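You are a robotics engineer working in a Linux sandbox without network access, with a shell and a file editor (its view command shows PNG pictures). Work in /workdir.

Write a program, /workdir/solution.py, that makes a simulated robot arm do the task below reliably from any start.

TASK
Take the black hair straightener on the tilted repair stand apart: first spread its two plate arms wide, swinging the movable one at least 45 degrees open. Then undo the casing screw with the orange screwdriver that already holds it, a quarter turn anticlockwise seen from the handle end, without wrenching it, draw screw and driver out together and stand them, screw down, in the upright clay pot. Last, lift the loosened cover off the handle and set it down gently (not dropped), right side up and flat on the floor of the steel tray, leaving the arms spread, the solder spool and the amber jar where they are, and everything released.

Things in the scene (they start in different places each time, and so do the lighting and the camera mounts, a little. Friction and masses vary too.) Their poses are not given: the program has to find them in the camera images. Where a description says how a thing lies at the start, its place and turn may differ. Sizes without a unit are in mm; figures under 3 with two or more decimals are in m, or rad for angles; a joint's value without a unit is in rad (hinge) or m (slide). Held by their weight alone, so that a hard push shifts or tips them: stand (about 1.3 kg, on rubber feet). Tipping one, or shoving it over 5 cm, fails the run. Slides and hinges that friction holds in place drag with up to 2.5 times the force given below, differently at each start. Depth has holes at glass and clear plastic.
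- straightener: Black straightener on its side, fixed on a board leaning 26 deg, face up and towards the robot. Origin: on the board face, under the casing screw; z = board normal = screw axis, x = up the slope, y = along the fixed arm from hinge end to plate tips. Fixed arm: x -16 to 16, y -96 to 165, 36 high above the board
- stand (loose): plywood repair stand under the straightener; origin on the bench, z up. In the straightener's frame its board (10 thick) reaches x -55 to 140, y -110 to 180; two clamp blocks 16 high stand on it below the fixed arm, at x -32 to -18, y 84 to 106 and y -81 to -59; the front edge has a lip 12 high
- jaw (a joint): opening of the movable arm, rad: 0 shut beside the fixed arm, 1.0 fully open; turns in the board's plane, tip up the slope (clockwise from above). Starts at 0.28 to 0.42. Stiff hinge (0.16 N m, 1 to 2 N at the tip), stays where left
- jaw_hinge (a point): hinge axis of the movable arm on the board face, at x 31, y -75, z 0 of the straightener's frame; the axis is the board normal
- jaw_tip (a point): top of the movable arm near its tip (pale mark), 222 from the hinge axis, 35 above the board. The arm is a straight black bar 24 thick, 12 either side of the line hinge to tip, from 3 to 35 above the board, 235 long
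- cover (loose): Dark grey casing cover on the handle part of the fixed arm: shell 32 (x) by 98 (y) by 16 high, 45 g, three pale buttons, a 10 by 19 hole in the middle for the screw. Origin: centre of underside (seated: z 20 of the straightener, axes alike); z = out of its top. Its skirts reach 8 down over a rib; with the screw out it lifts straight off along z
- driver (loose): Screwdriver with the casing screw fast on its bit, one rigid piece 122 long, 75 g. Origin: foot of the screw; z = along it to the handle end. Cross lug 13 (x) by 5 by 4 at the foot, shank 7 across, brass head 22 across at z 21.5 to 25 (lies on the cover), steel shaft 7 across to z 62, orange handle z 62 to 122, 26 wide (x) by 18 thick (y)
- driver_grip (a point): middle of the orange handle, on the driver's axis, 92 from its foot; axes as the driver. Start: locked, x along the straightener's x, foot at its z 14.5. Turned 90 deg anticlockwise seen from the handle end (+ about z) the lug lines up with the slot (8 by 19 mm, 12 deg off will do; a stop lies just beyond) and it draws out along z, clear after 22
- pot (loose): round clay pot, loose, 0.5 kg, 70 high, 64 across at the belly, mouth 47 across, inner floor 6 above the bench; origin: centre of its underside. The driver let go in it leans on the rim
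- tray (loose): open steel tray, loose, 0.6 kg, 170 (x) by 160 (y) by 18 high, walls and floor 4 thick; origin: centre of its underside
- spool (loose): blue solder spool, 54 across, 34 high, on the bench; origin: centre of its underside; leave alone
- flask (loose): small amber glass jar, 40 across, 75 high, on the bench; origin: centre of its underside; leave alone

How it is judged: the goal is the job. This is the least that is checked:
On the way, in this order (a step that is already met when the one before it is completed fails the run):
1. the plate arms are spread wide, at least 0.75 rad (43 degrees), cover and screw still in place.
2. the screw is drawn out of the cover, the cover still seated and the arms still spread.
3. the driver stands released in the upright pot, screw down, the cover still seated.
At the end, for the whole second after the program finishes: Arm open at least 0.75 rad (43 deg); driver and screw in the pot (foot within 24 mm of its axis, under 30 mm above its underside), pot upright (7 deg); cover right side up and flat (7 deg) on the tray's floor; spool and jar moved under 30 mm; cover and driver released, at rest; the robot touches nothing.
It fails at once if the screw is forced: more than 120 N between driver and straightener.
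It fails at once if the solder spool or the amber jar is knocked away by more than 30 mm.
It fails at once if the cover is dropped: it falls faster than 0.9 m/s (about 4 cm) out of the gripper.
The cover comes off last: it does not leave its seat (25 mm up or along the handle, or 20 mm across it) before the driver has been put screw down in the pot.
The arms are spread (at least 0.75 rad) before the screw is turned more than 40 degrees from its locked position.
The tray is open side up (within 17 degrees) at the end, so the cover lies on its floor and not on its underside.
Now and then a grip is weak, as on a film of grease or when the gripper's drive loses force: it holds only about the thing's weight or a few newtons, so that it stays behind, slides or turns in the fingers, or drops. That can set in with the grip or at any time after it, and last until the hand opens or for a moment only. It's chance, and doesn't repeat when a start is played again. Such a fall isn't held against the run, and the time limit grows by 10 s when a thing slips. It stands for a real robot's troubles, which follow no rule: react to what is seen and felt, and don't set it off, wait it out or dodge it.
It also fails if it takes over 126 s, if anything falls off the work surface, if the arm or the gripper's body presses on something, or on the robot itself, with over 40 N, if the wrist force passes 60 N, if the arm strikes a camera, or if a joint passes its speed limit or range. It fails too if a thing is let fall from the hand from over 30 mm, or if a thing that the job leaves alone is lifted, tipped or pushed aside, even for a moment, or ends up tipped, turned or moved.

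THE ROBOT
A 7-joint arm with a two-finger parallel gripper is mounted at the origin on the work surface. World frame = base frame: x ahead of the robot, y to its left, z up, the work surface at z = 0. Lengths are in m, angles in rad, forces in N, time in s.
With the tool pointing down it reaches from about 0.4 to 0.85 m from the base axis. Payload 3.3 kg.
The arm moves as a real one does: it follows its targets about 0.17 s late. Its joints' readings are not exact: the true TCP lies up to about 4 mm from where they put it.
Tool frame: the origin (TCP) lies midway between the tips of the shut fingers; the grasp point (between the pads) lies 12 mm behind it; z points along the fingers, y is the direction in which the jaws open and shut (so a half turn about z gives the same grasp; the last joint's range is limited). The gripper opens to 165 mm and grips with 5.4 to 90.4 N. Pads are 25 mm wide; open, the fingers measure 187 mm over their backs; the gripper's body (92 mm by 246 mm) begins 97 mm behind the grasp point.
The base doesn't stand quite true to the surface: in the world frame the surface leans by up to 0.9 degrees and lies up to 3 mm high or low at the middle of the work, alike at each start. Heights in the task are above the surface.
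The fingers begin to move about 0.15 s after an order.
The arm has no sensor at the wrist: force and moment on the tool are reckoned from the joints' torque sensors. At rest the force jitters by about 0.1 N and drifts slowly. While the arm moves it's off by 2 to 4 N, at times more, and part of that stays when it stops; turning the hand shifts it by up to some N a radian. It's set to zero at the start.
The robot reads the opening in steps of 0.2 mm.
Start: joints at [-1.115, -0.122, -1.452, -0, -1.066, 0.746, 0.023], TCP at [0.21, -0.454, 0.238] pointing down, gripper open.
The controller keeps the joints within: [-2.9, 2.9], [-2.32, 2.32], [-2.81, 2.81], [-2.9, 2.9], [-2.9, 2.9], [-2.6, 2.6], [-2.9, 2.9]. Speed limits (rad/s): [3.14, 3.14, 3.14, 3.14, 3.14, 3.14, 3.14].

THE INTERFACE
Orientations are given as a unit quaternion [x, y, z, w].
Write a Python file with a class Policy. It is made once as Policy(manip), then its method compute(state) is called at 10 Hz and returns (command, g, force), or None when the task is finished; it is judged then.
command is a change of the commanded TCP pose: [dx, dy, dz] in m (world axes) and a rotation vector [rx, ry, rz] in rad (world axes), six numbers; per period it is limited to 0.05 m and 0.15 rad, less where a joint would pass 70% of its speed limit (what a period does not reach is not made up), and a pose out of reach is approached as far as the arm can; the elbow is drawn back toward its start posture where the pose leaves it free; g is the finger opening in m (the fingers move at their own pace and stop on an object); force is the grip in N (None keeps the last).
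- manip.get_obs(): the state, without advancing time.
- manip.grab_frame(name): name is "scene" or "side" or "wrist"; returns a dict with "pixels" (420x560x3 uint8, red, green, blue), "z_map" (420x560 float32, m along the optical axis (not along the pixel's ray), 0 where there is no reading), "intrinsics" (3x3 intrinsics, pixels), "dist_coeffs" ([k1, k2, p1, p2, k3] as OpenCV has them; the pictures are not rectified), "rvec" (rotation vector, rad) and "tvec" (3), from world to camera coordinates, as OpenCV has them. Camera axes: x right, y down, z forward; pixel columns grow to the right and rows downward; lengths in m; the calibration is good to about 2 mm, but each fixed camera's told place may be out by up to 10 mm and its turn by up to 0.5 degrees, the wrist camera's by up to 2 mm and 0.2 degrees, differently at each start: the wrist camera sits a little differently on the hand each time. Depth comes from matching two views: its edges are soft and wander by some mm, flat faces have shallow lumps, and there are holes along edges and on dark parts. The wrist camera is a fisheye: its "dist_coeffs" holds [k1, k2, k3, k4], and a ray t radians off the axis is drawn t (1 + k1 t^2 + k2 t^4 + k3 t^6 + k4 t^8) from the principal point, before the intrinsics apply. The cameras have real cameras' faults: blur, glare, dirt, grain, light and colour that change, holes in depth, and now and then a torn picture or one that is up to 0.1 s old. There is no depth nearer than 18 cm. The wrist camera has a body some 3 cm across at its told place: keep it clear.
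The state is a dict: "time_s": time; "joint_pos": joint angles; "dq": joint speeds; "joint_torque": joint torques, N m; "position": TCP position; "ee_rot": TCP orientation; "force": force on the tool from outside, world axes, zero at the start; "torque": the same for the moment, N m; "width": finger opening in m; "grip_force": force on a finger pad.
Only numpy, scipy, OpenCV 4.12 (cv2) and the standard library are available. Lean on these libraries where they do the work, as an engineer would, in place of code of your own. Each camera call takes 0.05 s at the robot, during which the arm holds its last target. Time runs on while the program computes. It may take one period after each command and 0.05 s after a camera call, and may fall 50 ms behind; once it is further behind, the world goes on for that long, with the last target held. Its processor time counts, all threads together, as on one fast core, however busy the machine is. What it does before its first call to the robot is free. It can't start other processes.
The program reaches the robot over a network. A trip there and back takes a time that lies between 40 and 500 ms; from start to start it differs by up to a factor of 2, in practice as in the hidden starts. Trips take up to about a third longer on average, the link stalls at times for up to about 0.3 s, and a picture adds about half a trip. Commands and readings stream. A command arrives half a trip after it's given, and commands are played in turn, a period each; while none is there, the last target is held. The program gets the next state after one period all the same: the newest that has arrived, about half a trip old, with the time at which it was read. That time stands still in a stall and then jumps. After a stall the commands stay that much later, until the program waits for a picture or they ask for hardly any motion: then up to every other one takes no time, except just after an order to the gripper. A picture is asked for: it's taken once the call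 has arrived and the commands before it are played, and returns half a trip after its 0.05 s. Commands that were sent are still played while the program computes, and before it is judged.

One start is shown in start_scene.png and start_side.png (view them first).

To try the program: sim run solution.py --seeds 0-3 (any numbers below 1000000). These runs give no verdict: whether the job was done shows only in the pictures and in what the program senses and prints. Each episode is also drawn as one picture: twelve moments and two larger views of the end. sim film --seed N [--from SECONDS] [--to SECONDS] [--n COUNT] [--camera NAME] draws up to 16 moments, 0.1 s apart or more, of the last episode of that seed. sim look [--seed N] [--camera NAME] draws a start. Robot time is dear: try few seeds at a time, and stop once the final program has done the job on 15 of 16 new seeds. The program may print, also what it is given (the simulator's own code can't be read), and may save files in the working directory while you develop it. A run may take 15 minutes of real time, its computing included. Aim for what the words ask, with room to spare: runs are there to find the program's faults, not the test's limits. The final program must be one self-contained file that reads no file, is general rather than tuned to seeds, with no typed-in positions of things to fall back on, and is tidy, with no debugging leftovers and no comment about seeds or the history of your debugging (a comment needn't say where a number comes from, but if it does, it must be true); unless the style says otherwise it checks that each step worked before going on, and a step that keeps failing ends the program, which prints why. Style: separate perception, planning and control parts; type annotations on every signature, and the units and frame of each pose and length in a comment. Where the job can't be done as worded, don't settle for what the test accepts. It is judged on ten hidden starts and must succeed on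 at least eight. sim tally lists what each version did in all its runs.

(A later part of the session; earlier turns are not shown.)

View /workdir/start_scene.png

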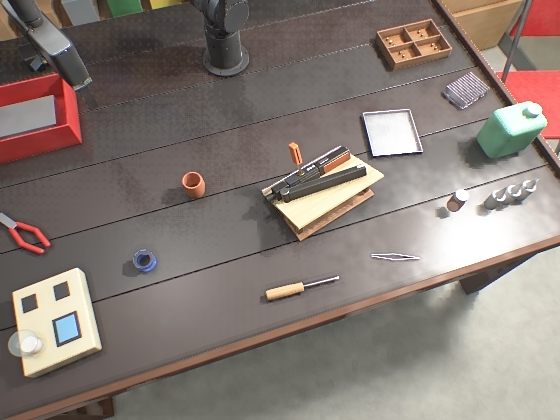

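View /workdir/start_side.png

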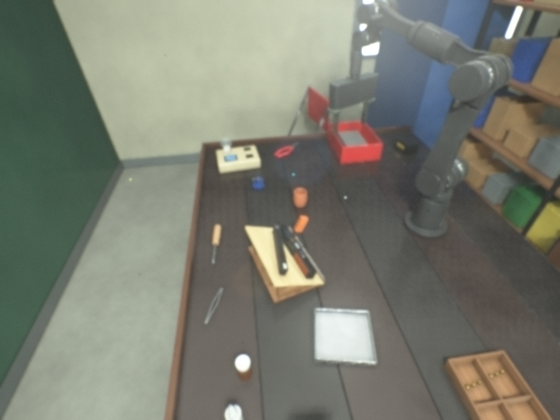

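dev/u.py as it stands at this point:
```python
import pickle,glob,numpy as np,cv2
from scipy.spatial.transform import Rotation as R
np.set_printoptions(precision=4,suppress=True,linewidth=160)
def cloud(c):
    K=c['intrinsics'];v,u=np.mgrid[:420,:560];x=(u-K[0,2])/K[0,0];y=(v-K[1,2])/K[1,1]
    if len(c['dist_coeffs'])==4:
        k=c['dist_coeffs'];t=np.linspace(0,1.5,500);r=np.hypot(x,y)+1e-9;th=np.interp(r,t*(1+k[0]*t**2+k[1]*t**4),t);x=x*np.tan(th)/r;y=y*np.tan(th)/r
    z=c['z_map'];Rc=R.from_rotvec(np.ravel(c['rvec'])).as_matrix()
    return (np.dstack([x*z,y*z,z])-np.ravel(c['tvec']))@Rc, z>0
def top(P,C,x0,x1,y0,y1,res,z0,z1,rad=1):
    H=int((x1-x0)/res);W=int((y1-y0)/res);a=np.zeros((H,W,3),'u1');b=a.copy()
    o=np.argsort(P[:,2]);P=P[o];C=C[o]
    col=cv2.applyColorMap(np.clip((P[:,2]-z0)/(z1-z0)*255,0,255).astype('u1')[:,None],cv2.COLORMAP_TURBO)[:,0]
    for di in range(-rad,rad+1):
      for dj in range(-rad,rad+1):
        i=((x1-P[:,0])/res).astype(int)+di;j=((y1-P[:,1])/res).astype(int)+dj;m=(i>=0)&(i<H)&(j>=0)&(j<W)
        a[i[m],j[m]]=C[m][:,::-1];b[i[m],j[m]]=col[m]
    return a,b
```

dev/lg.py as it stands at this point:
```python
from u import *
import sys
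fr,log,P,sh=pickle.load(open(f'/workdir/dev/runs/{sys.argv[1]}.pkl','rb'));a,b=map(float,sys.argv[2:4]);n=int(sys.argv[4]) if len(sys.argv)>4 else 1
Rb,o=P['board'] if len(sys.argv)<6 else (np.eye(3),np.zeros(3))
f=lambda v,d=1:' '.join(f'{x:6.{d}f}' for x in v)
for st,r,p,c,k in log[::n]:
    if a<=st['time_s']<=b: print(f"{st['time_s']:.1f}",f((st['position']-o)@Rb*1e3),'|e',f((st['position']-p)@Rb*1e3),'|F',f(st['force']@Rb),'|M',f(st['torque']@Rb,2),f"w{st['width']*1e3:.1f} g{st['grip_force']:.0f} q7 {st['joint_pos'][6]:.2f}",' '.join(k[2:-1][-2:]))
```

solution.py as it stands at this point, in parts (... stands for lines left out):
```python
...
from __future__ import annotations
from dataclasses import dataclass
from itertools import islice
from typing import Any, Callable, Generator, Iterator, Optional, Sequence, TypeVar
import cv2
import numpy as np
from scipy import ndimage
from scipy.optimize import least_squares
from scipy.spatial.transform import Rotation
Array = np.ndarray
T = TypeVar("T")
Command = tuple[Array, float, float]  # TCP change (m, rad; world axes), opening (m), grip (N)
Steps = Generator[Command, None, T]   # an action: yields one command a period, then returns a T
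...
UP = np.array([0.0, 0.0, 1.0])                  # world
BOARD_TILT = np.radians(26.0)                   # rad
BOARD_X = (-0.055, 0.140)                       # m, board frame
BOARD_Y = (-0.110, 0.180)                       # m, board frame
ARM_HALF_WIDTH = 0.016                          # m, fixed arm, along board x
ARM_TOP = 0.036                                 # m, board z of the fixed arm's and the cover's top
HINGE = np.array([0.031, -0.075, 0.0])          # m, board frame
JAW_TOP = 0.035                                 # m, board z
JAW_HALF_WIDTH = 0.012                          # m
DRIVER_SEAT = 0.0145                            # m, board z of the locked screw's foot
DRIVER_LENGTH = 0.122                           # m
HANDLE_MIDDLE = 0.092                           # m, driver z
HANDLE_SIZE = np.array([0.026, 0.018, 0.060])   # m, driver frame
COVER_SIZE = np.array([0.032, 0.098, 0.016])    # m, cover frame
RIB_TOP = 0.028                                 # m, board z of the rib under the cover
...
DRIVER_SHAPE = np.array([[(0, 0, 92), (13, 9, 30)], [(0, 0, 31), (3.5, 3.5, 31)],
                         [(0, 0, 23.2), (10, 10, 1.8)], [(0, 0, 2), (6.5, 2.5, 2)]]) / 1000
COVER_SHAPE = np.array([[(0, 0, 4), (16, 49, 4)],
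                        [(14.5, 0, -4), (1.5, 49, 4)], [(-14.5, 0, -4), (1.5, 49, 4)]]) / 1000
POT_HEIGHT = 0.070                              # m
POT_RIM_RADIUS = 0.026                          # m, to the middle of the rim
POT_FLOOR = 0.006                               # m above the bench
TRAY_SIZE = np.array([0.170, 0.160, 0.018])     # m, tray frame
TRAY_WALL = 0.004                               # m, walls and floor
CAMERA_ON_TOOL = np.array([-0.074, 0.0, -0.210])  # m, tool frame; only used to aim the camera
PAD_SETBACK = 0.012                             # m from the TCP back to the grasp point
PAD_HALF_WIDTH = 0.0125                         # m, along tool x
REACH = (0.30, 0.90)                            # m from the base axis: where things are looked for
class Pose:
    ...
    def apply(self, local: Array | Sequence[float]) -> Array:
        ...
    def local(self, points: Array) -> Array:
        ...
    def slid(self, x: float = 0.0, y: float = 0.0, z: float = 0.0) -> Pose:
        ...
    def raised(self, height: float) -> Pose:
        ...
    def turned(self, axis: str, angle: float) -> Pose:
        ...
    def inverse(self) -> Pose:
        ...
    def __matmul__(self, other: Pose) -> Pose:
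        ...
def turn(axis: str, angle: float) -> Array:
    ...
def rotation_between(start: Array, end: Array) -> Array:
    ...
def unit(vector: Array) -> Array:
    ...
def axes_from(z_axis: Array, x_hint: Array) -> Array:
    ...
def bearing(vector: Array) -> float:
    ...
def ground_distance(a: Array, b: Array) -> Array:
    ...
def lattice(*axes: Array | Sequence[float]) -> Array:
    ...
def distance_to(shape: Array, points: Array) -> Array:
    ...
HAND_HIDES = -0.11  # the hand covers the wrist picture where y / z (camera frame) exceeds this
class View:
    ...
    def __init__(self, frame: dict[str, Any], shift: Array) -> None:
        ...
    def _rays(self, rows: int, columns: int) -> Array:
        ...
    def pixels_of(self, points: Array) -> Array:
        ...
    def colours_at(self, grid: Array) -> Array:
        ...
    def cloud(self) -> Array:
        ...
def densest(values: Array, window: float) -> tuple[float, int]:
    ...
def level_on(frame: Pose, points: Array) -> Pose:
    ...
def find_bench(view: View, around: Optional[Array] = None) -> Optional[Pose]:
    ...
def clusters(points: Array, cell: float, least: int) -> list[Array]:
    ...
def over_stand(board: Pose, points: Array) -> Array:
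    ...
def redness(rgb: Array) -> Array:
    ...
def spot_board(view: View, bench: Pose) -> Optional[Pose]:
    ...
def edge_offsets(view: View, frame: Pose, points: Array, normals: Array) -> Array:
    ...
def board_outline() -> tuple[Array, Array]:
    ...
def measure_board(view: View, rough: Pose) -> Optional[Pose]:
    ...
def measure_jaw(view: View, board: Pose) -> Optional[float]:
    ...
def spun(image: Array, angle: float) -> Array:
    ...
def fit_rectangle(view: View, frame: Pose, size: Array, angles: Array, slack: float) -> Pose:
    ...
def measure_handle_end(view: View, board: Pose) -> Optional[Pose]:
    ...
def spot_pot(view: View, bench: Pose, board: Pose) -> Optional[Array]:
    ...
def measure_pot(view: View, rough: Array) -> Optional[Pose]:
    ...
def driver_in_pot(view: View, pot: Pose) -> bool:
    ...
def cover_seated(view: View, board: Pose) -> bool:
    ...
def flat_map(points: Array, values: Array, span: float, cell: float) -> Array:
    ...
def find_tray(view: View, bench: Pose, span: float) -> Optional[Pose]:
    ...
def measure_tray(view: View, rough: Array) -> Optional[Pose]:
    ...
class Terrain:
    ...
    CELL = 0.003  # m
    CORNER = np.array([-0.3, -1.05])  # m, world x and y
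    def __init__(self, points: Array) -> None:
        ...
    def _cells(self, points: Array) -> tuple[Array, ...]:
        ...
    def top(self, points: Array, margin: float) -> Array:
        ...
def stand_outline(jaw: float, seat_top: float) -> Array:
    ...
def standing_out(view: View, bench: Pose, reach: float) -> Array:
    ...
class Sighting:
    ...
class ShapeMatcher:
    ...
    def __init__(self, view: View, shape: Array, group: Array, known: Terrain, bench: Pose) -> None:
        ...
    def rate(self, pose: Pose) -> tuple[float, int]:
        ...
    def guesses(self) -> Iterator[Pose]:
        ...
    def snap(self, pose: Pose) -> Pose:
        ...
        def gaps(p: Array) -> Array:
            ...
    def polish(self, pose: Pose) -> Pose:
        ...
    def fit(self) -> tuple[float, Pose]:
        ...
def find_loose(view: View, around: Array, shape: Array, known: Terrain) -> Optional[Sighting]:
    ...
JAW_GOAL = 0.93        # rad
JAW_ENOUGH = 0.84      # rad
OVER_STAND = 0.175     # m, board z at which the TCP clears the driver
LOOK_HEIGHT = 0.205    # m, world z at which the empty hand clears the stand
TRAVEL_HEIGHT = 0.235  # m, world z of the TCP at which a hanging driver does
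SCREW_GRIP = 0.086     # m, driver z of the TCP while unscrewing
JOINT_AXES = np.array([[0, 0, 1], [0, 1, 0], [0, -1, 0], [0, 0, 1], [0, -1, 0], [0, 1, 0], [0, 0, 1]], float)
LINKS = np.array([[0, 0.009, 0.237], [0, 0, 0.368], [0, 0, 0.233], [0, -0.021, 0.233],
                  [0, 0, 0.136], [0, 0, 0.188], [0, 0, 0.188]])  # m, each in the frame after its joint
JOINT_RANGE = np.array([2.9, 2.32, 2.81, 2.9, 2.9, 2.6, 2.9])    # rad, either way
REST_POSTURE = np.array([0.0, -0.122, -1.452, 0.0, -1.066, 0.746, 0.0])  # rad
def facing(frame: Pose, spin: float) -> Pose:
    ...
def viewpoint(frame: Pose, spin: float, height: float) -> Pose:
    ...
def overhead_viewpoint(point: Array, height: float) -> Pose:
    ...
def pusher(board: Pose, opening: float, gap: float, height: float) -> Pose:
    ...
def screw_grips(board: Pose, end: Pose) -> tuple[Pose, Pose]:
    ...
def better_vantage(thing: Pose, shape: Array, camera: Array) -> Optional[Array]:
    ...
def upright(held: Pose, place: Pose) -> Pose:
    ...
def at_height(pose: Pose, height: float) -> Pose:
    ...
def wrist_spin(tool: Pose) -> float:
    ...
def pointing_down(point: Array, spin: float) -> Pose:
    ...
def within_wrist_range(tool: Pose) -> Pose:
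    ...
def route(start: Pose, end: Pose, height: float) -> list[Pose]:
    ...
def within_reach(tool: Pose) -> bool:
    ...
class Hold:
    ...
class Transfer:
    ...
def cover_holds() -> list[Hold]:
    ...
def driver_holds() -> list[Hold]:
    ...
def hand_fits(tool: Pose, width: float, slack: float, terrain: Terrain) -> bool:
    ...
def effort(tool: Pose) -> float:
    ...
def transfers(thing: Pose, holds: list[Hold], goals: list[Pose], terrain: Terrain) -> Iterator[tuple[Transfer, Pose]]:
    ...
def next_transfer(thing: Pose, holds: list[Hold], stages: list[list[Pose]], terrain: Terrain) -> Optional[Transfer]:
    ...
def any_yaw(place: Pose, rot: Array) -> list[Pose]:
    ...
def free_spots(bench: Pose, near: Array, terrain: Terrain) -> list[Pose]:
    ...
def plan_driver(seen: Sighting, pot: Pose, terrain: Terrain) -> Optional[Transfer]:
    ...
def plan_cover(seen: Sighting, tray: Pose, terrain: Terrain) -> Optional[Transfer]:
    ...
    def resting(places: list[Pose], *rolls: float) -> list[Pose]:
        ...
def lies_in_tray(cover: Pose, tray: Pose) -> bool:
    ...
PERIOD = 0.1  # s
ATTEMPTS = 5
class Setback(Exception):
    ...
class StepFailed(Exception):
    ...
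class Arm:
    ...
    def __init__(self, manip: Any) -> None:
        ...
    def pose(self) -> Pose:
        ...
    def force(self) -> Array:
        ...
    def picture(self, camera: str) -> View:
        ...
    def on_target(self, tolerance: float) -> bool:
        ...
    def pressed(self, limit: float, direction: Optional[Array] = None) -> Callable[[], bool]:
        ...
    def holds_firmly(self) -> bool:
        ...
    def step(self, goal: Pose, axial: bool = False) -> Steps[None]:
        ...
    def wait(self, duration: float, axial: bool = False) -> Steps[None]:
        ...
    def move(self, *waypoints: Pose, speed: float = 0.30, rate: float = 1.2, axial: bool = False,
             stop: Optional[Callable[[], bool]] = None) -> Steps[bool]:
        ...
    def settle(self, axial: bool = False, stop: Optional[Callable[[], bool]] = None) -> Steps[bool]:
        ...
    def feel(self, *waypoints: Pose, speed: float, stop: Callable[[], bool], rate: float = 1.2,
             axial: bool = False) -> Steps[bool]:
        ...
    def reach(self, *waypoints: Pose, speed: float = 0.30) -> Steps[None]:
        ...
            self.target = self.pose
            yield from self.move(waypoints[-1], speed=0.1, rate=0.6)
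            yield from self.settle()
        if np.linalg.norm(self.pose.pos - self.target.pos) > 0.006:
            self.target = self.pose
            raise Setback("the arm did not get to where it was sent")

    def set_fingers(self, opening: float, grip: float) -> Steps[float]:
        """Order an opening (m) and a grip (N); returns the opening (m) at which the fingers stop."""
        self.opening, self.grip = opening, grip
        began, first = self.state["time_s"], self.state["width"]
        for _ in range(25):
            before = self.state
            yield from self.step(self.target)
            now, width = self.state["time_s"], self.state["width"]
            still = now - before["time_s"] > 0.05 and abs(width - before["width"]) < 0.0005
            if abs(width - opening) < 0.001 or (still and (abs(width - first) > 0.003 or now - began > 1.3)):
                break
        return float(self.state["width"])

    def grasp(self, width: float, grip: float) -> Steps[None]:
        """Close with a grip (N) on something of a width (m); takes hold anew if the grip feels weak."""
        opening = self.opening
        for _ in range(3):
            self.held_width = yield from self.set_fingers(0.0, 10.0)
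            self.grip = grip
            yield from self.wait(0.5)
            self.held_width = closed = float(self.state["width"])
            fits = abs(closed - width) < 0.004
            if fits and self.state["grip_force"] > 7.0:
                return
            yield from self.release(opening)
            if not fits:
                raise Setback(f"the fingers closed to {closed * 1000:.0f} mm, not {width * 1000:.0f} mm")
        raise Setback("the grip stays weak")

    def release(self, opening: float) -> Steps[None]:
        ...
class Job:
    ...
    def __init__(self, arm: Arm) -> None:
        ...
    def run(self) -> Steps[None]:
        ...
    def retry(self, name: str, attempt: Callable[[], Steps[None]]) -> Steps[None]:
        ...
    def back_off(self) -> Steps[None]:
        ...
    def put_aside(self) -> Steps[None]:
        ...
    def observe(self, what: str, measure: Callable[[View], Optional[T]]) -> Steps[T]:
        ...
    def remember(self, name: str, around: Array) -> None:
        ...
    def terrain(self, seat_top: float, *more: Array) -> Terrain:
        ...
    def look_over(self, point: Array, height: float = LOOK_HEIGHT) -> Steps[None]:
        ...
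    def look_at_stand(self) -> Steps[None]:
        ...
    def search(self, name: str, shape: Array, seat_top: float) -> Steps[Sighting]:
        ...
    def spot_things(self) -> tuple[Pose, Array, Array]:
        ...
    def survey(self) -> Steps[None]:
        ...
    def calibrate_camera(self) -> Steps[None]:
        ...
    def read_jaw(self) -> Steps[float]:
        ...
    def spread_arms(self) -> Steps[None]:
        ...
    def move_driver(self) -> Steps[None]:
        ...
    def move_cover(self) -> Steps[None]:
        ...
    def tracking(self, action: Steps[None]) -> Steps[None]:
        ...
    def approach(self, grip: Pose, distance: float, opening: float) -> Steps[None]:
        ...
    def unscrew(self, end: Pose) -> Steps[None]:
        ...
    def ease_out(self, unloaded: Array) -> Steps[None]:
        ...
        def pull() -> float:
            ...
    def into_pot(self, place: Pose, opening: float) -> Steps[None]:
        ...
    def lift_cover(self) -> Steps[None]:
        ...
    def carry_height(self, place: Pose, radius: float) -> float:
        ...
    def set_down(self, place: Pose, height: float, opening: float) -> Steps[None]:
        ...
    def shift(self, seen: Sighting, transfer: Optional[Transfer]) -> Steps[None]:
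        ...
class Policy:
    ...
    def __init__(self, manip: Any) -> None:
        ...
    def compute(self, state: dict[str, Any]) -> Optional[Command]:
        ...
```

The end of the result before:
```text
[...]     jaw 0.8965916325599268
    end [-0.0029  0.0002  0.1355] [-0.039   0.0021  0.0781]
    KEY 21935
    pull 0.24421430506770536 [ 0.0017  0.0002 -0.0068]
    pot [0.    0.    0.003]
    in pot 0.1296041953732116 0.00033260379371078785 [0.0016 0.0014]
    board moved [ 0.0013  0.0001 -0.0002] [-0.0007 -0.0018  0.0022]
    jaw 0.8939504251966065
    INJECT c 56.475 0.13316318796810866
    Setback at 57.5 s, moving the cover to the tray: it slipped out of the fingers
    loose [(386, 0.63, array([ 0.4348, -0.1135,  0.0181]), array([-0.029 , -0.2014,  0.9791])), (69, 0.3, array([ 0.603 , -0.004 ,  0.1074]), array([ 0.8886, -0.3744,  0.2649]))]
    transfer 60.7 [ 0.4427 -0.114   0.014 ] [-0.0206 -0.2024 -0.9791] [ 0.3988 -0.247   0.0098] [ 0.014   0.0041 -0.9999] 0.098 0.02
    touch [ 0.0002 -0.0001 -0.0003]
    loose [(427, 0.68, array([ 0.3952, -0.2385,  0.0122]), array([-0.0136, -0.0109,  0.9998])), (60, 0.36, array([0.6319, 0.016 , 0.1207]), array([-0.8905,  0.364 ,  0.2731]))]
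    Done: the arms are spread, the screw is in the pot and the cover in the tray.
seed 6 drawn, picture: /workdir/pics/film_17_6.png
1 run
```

```bash
cd /workdir/dev; cat > tl.py <<'E'
from u import *
import sys,itertools
fr,log,P,sh=pickle.load(open(f'/workdir/dev/runs/{sys.argv[1]}.pkl','rb'))
src=open('d.py').read().split('\n')
prim=('step','move','settle','feel','wait','set_fingers','tracking')
key=lambda l:tuple(x for x in l[4][2:] if x.split(':')[0] not in prim)
for k,g in itertools.groupby(log,key):
    g=list(g);print(f"{g[0][0]['time_s']:.1f} n={len(g)}",' '.join(k[-3:]))
E
python3 tl.py 21935; python3 lg.py 21935 26.5 37 3
```

View /workdir/pics/film_17_6.png

```text
0.0 n=8 survey:1200 reach:1013
0.7 n=19 survey:1204 look_over:1152 reach:1013
3.3 n=2 survey:1204 look_over:1152 reach:1019
3.5 n=3 survey:1204 look_over:1152 reach:1020
3.8 n=1 survey:1208 observe:1128
4.3 n=24 survey:1204 look_over:1152 reach:1013
6.8 n=1 survey:1206 observe:1128
7.3 n=21 calibrate_camera:1215 look_at_stand:1156 reach:1013
9.4 n=1 calibrate_camera:1215 look_at_stand:1158 observe:1128
10.0 n=24 calibrate_camera:1221 reach:1013
12.4 n=1 calibrate_camera:1222 observe:1128
13.1 n=10 spread_arms:1244
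14.1 n=15 spread_arms:1245 reach:1013
15.6 n=13 spread_arms:1246
16.9 n=35 spread_arms:1249
20.4 n=9 spread_arms:1250
21.3 n=20 read_jaw:1233 look_at_stand:1156 reach:1013
23.3 n=1 read_jaw:1233 look_at_stand:1158 observe:1128
23.9 n=5 move_driver:1268 unscrew:1320
24.4 n=11 unscrew:1321 approach:1308 reach:1013
25.5 n=18 move_driver:1268 unscrew:1321 approach:1309
27.3 n=8 move_driver:1268 unscrew:1323 grasp:1042
28.1 n=5 move_driver:1268 unscrew:1323 grasp:1044
28.6 n=35 move_driver:1268 unscrew:1325
32.1 n=5 move_driver:1268 unscrew:1327
32.6 n=6 move_driver:1268 unscrew:1328 ease_out:1353
33.2 n=4 move_driver:1268 unscrew:1328 ease_out:1354
33.6 n=3 move_driver:1268 unscrew:1328 ease_out:1355
33.9 n=16 move_driver:1268 unscrew:1328 ease_out:1358
35.5 n=6 move_driver:1268 unscrew:1332
36.1 n=25 unscrew:1335 into_pot:1367 reach:1013
38.6 n=14 move_driver:1268 unscrew:1335 into_pot:1370
40.0 n=20 move_driver:1268 unscrew:1335 into_pot:1371
42.0 n=9 unscrew:1335 into_pot:1375 release:1058
42.9 n=7 move_driver:1268 unscrew:1335 into_pot:1376
43.6 n=20 move_driver:1271 look_over:1152 reach:1013
45.6 n=1 move_driver:1272 observe:1128
46.2 n=21 move_cover:1282 look_at_stand:1156 reach:1013
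48.3 n=1 move_cover:1282 look_at_stand:1158 observe:1128
48.9 n=17 move_cover:1287 lift_cover:1387
50.6 n=11 lift_cover:1388 approach:1308 reach:1013
51.7 n=14 move_cover:1287 lift_cover:1388 approach:1309
53.1 n=7 move_cover:1287 lift_cover:1389 grasp:1042
53.8 n=5 move_cover:1287 lift_cover:1389 grasp:1044
54.3 n=10 move_cover:1287 lift_cover:1390
55.3 n=6 move_cover:1287 lift_cover:1394
55.9 n=16 lift_cover:1395 set_down:1405 reach:1013
57.5 n=12 back_off:1105
58.7 n=20 search:1168 look_over:1152 reach:1013
60.7 n=20 move_cover:1292 shift:1423 reach:1013
63.4 n=8 shift:1424 approach:1308 reach:1013
64.3 n=15 move_cover:1292 shift:1424 approach:1309
65.8 n=8 move_cover:1292 shift:1425 grasp:1042
66.5 n=5 move_cover:1292 shift:1425 grasp:1044
67.0 n=6 move_cover:1292 shift:1426
67.6 n=31 shift:1430 set_down:1405 reach:1013
70.7 n=10 move_cover:1292 shift:1430 set_down:1407
71.8 n=29 move_cover:1292 shift:1430 set_down:1408
74.6 n=7 shift:1430 set_down:1412 release:1058
75.3 n=7 move_cover:1292 shift:1430 set_down:1413
76.0 n=18 search:1168 look_over:1152 reach:1013
77.8 n=1 
26.8   -2.3    0.2  119.7 |e   -0.2    0.1   20.0 |F   -2.5   -0.8    1.8 |M   0.12   0.90   0.29 w50.0 g0 q7 0.27 feel:1005 settle:992
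27.1   -2.5   -0.0  106.3 |e   -0.4   -0.1    6.6 |F   -3.9   -2.3    2.1 |M  -0.01   1.09   0.37 w50.0 g0 q7 0.27 feel:1005 settle:992
27.4   -2.5   -0.2  100.1 |e   -0.4   -0.3    0.4 |F   -2.7   -1.5    2.8 |M   0.21   0.81   0.23 w50.0 g0 q7 0.26 grasp:1042 set_fingers:1031
27.7   -2.3   -0.0   99.8 |e   -0.2   -0.2    0.1 |F   -2.7   -1.3    2.9 |M   0.21   0.85   0.28 w50.0 g0 q7 0.26 grasp:1042 set_fingers:1031
28.0   -2.2   -0.0   99.8 |e   -0.1   -0.1    0.1 |F   -2.9   -1.3    2.7 |M   0.20   0.89   0.29 w18.0 g10 q7 0.26 grasp:1042 set_fingers:1031
28.3   -2.2   -0.0   99.7 |e   -0.1   -0.1    0.0 |F   -3.1   -1.4    3.5 |M   0.19   0.93   0.31 w18.0 g10 q7 0.26 grasp:1044 wait:964
28.6   -2.2    0.0   99.7 |e   -0.1   -0.1    0.0 |F   -3.2   -1.2    4.1 |M   0.15   1.01   0.29 w17.8 g40 q7 0.26 feel:1004 move:981
28.9   -2.1    0.0   99.7 |e   -0.1   -0.1    0.0 |F   -3.3   -1.5    4.6 |M   0.13   1.00   0.29 w17.8 g40 q7 0.26 feel:1004 move:981
29.2   -2.2    0.3   99.7 |e   -0.1    0.1    0.0 |F   -2.8   -2.8    3.3 |M  -0.17   1.01   0.18 w17.8 g40 q7 0.22 feel:1004 move:981
29.5   -2.2    0.9   99.7 |e   -0.1    0.8   -0.0 |F   -4.1   -2.0    5.8 |M  -0.09   1.20   0.52 w17.8 g40 q7 0.07 feel:1004 move:981
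29.8   -2.2    1.3   99.6 |e   -0.2    1.1   -0.1 |F   -3.4   -2.2   10.8 |M   0.17   1.17   0.48 w17.8 g40 q7 -0.10 feel:1004 move:981
30.1   -2.3    1.2   99.6 |e   -0.2    1.1   -0.1 |F   -4.7   -0.8   11.5 |M   0.37   1.41   0.82 w17.8 g40 q7 -0.25 feel:1004 move:981
30.4   -2.2    1.2   99.6 |e   -0.2    1.1   -0.1 |F   -4.6   -3.1   11.0 |M  -0.11   1.42   0.87 w17.8 g40 q7 -0.43 feel:1004 move:981
30.7   -2.2    1.0   99.6 |e   -0.2    0.9   -0.1 |F   -4.5   -2.7   10.8 |M  -0.12   1.49   0.96 w17.8 g40 q7 -0.59 feel:1004 move:981
31.0   -2.2    0.8   99.6 |e   -0.1    0.7   -0.1 |F   -4.8   -3.0   12.2 |M   0.09   1.65   1.03 w17.8 g40 q7 -0.75 feel:1004 move:981
31.3   -2.2    0.5   99.6 |e   -0.1    0.3   -0.1 |F   -5.0   -4.0   12.3 |M  -0.16   1.74   1.17 w17.8 g40 q7 -0.91 feel:1004 move:981
31.6   -2.1    0.2   99.6 |e   -0.0    0.1   -0.1 |F   -6.1   -4.9   10.8 |M  -0.57   1.75   1.39 w17.8 g40 q7 -1.07 feel:1005 settle:992
31.9   -2.1    0.0   99.6 |e   -0.0   -0.1   -0.1 |F   -6.8   -4.9   10.8 |M  -0.65   1.85   1.48 w17.8 g40 q7 -1.20 feel:1005 settle:992
32.2   -2.1   -0.0   99.6 |e   -0.0   -0.1   -0.1 |F   -6.2   -5.0   11.4 |M  -0.59   1.85   1.41 w17.8 g40 q7 -1.22 unscrew:1327 wait:964
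32.5   -2.1   -0.0   99.6 |e   -0.0   -0.1   -0.1 |F   -6.2   -4.9   11.0 |M  -0.58   1.87   1.41 w17.8 g40 q7 -1.22 unscrew:1327 wait:964
32.8   -2.1   -0.0   99.6 |e    0.0   -0.1   -3.6 |F   -6.3   -4.8   10.0 |M  -0.58   1.89   1.39 w17.8 g40 q7 -1.22 ease_out:1353 move:981
33.1   -2.1   -0.0   99.6 |e   -0.0   -0.1   -7.1 |F   -6.3   -5.0    9.1 |M  -0.58   1.81   1.41 w17.8 g40 q7 -1.22 ease_out:1353 move:981
33.4   -2.2   -0.8  101.4 |e   -0.2   -0.9   -5.3 |F   -3.3   -4.8    1.1 |M  -0.45   1.10   1.33 w17.8 g40 q7 -1.22 ease_out:1354 wait:964
33.7   -2.2   -2.7  105.6 |e   -0.2   -2.8   -1.1 |F   -3.1   -5.9    1.1 |M  -0.67   1.12   1.33 w17.8 g40 q7 -1.22 ease_out:1355 settle:992
34.0   -2.3   -1.3  106.6 |e   -0.3   -1.5   -3.0 |F   -2.0   -6.5    2.4 |M  -0.69   1.16   1.30 w17.8 g40 q7 -1.22 ease_out:1358 move:981
34.3   -2.4   -0.8  106.8 |e   -0.4   -0.9   -8.6 |F   -1.1   -6.4    1.7 |M  -0.71   0.88   1.19 w17.8 g40 q7 -1.22 ease_out:1358 move:981
34.6   -2.7    0.0  109.8 |e   -0.7   -0.1  -11.4 |F   -3.2   -5.7    1.3 |M  -0.62   1.45   1.15 w17.8 g40 q7 -1.22 ease_out:1358 move:981
34.9   -2.3    0.0  114.7 |e   -0.2   -0.1  -12.3 |F   -6.0   -5.5    0.5 |M  -0.69   1.79   1.41 w17.8 g40 q7 -1.22 ease_out:1358 move:981
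35.2   -1.7    0.1  121.3 |e    0.3   -0.0  -11.5 |F   -5.7   -5.3    0.4 |M  -0.69   1.75   1.35 w17.8 g40 q7 -1.21 ease_out:1358 move:981
35.5   -1.5    0.1  127.1 |e    0.5   -0.0  -11.5 |F   -5.5   -4.1   -0.4 |M  -0.59   1.61   1.16 w17.8 g40 q7 -1.21 unscrew:1332 move:981
35.8   -1.6    0.1  133.1 |e    0.4   -0.0  -28.9 |F   -5.0   -5.5   -0.4 |M  -0.80   1.50   1.29 w17.8 g40 q7 -1.21 unscrew:1332 move:981
36.1   -1.9    0.1  141.3 |e   -3.2   -0.1  -35.7 |F   -5.6   -4.2   -0.8 |M  -0.60   1.63   1.19 w17.8 g40 q7 -1.21 feel:1004 move:981
36.4   -1.1    0.3  161.1 |e  -15.5  -43.0  -32.5 |F   -4.1   -6.2   -0.7 |M  -0.96   1.31   1.29 w17.8 g40 q7 -1.21 feel:1004 move:981
36.7    4.7    1.2  182.7 |e  -16.8 -127.0   -6.2 |F   -1.8   -4.6   -0.4 |M  -0.78   0.90   0.85 w17.8 g40 q7 -1.21 feel:1004 move:981
```

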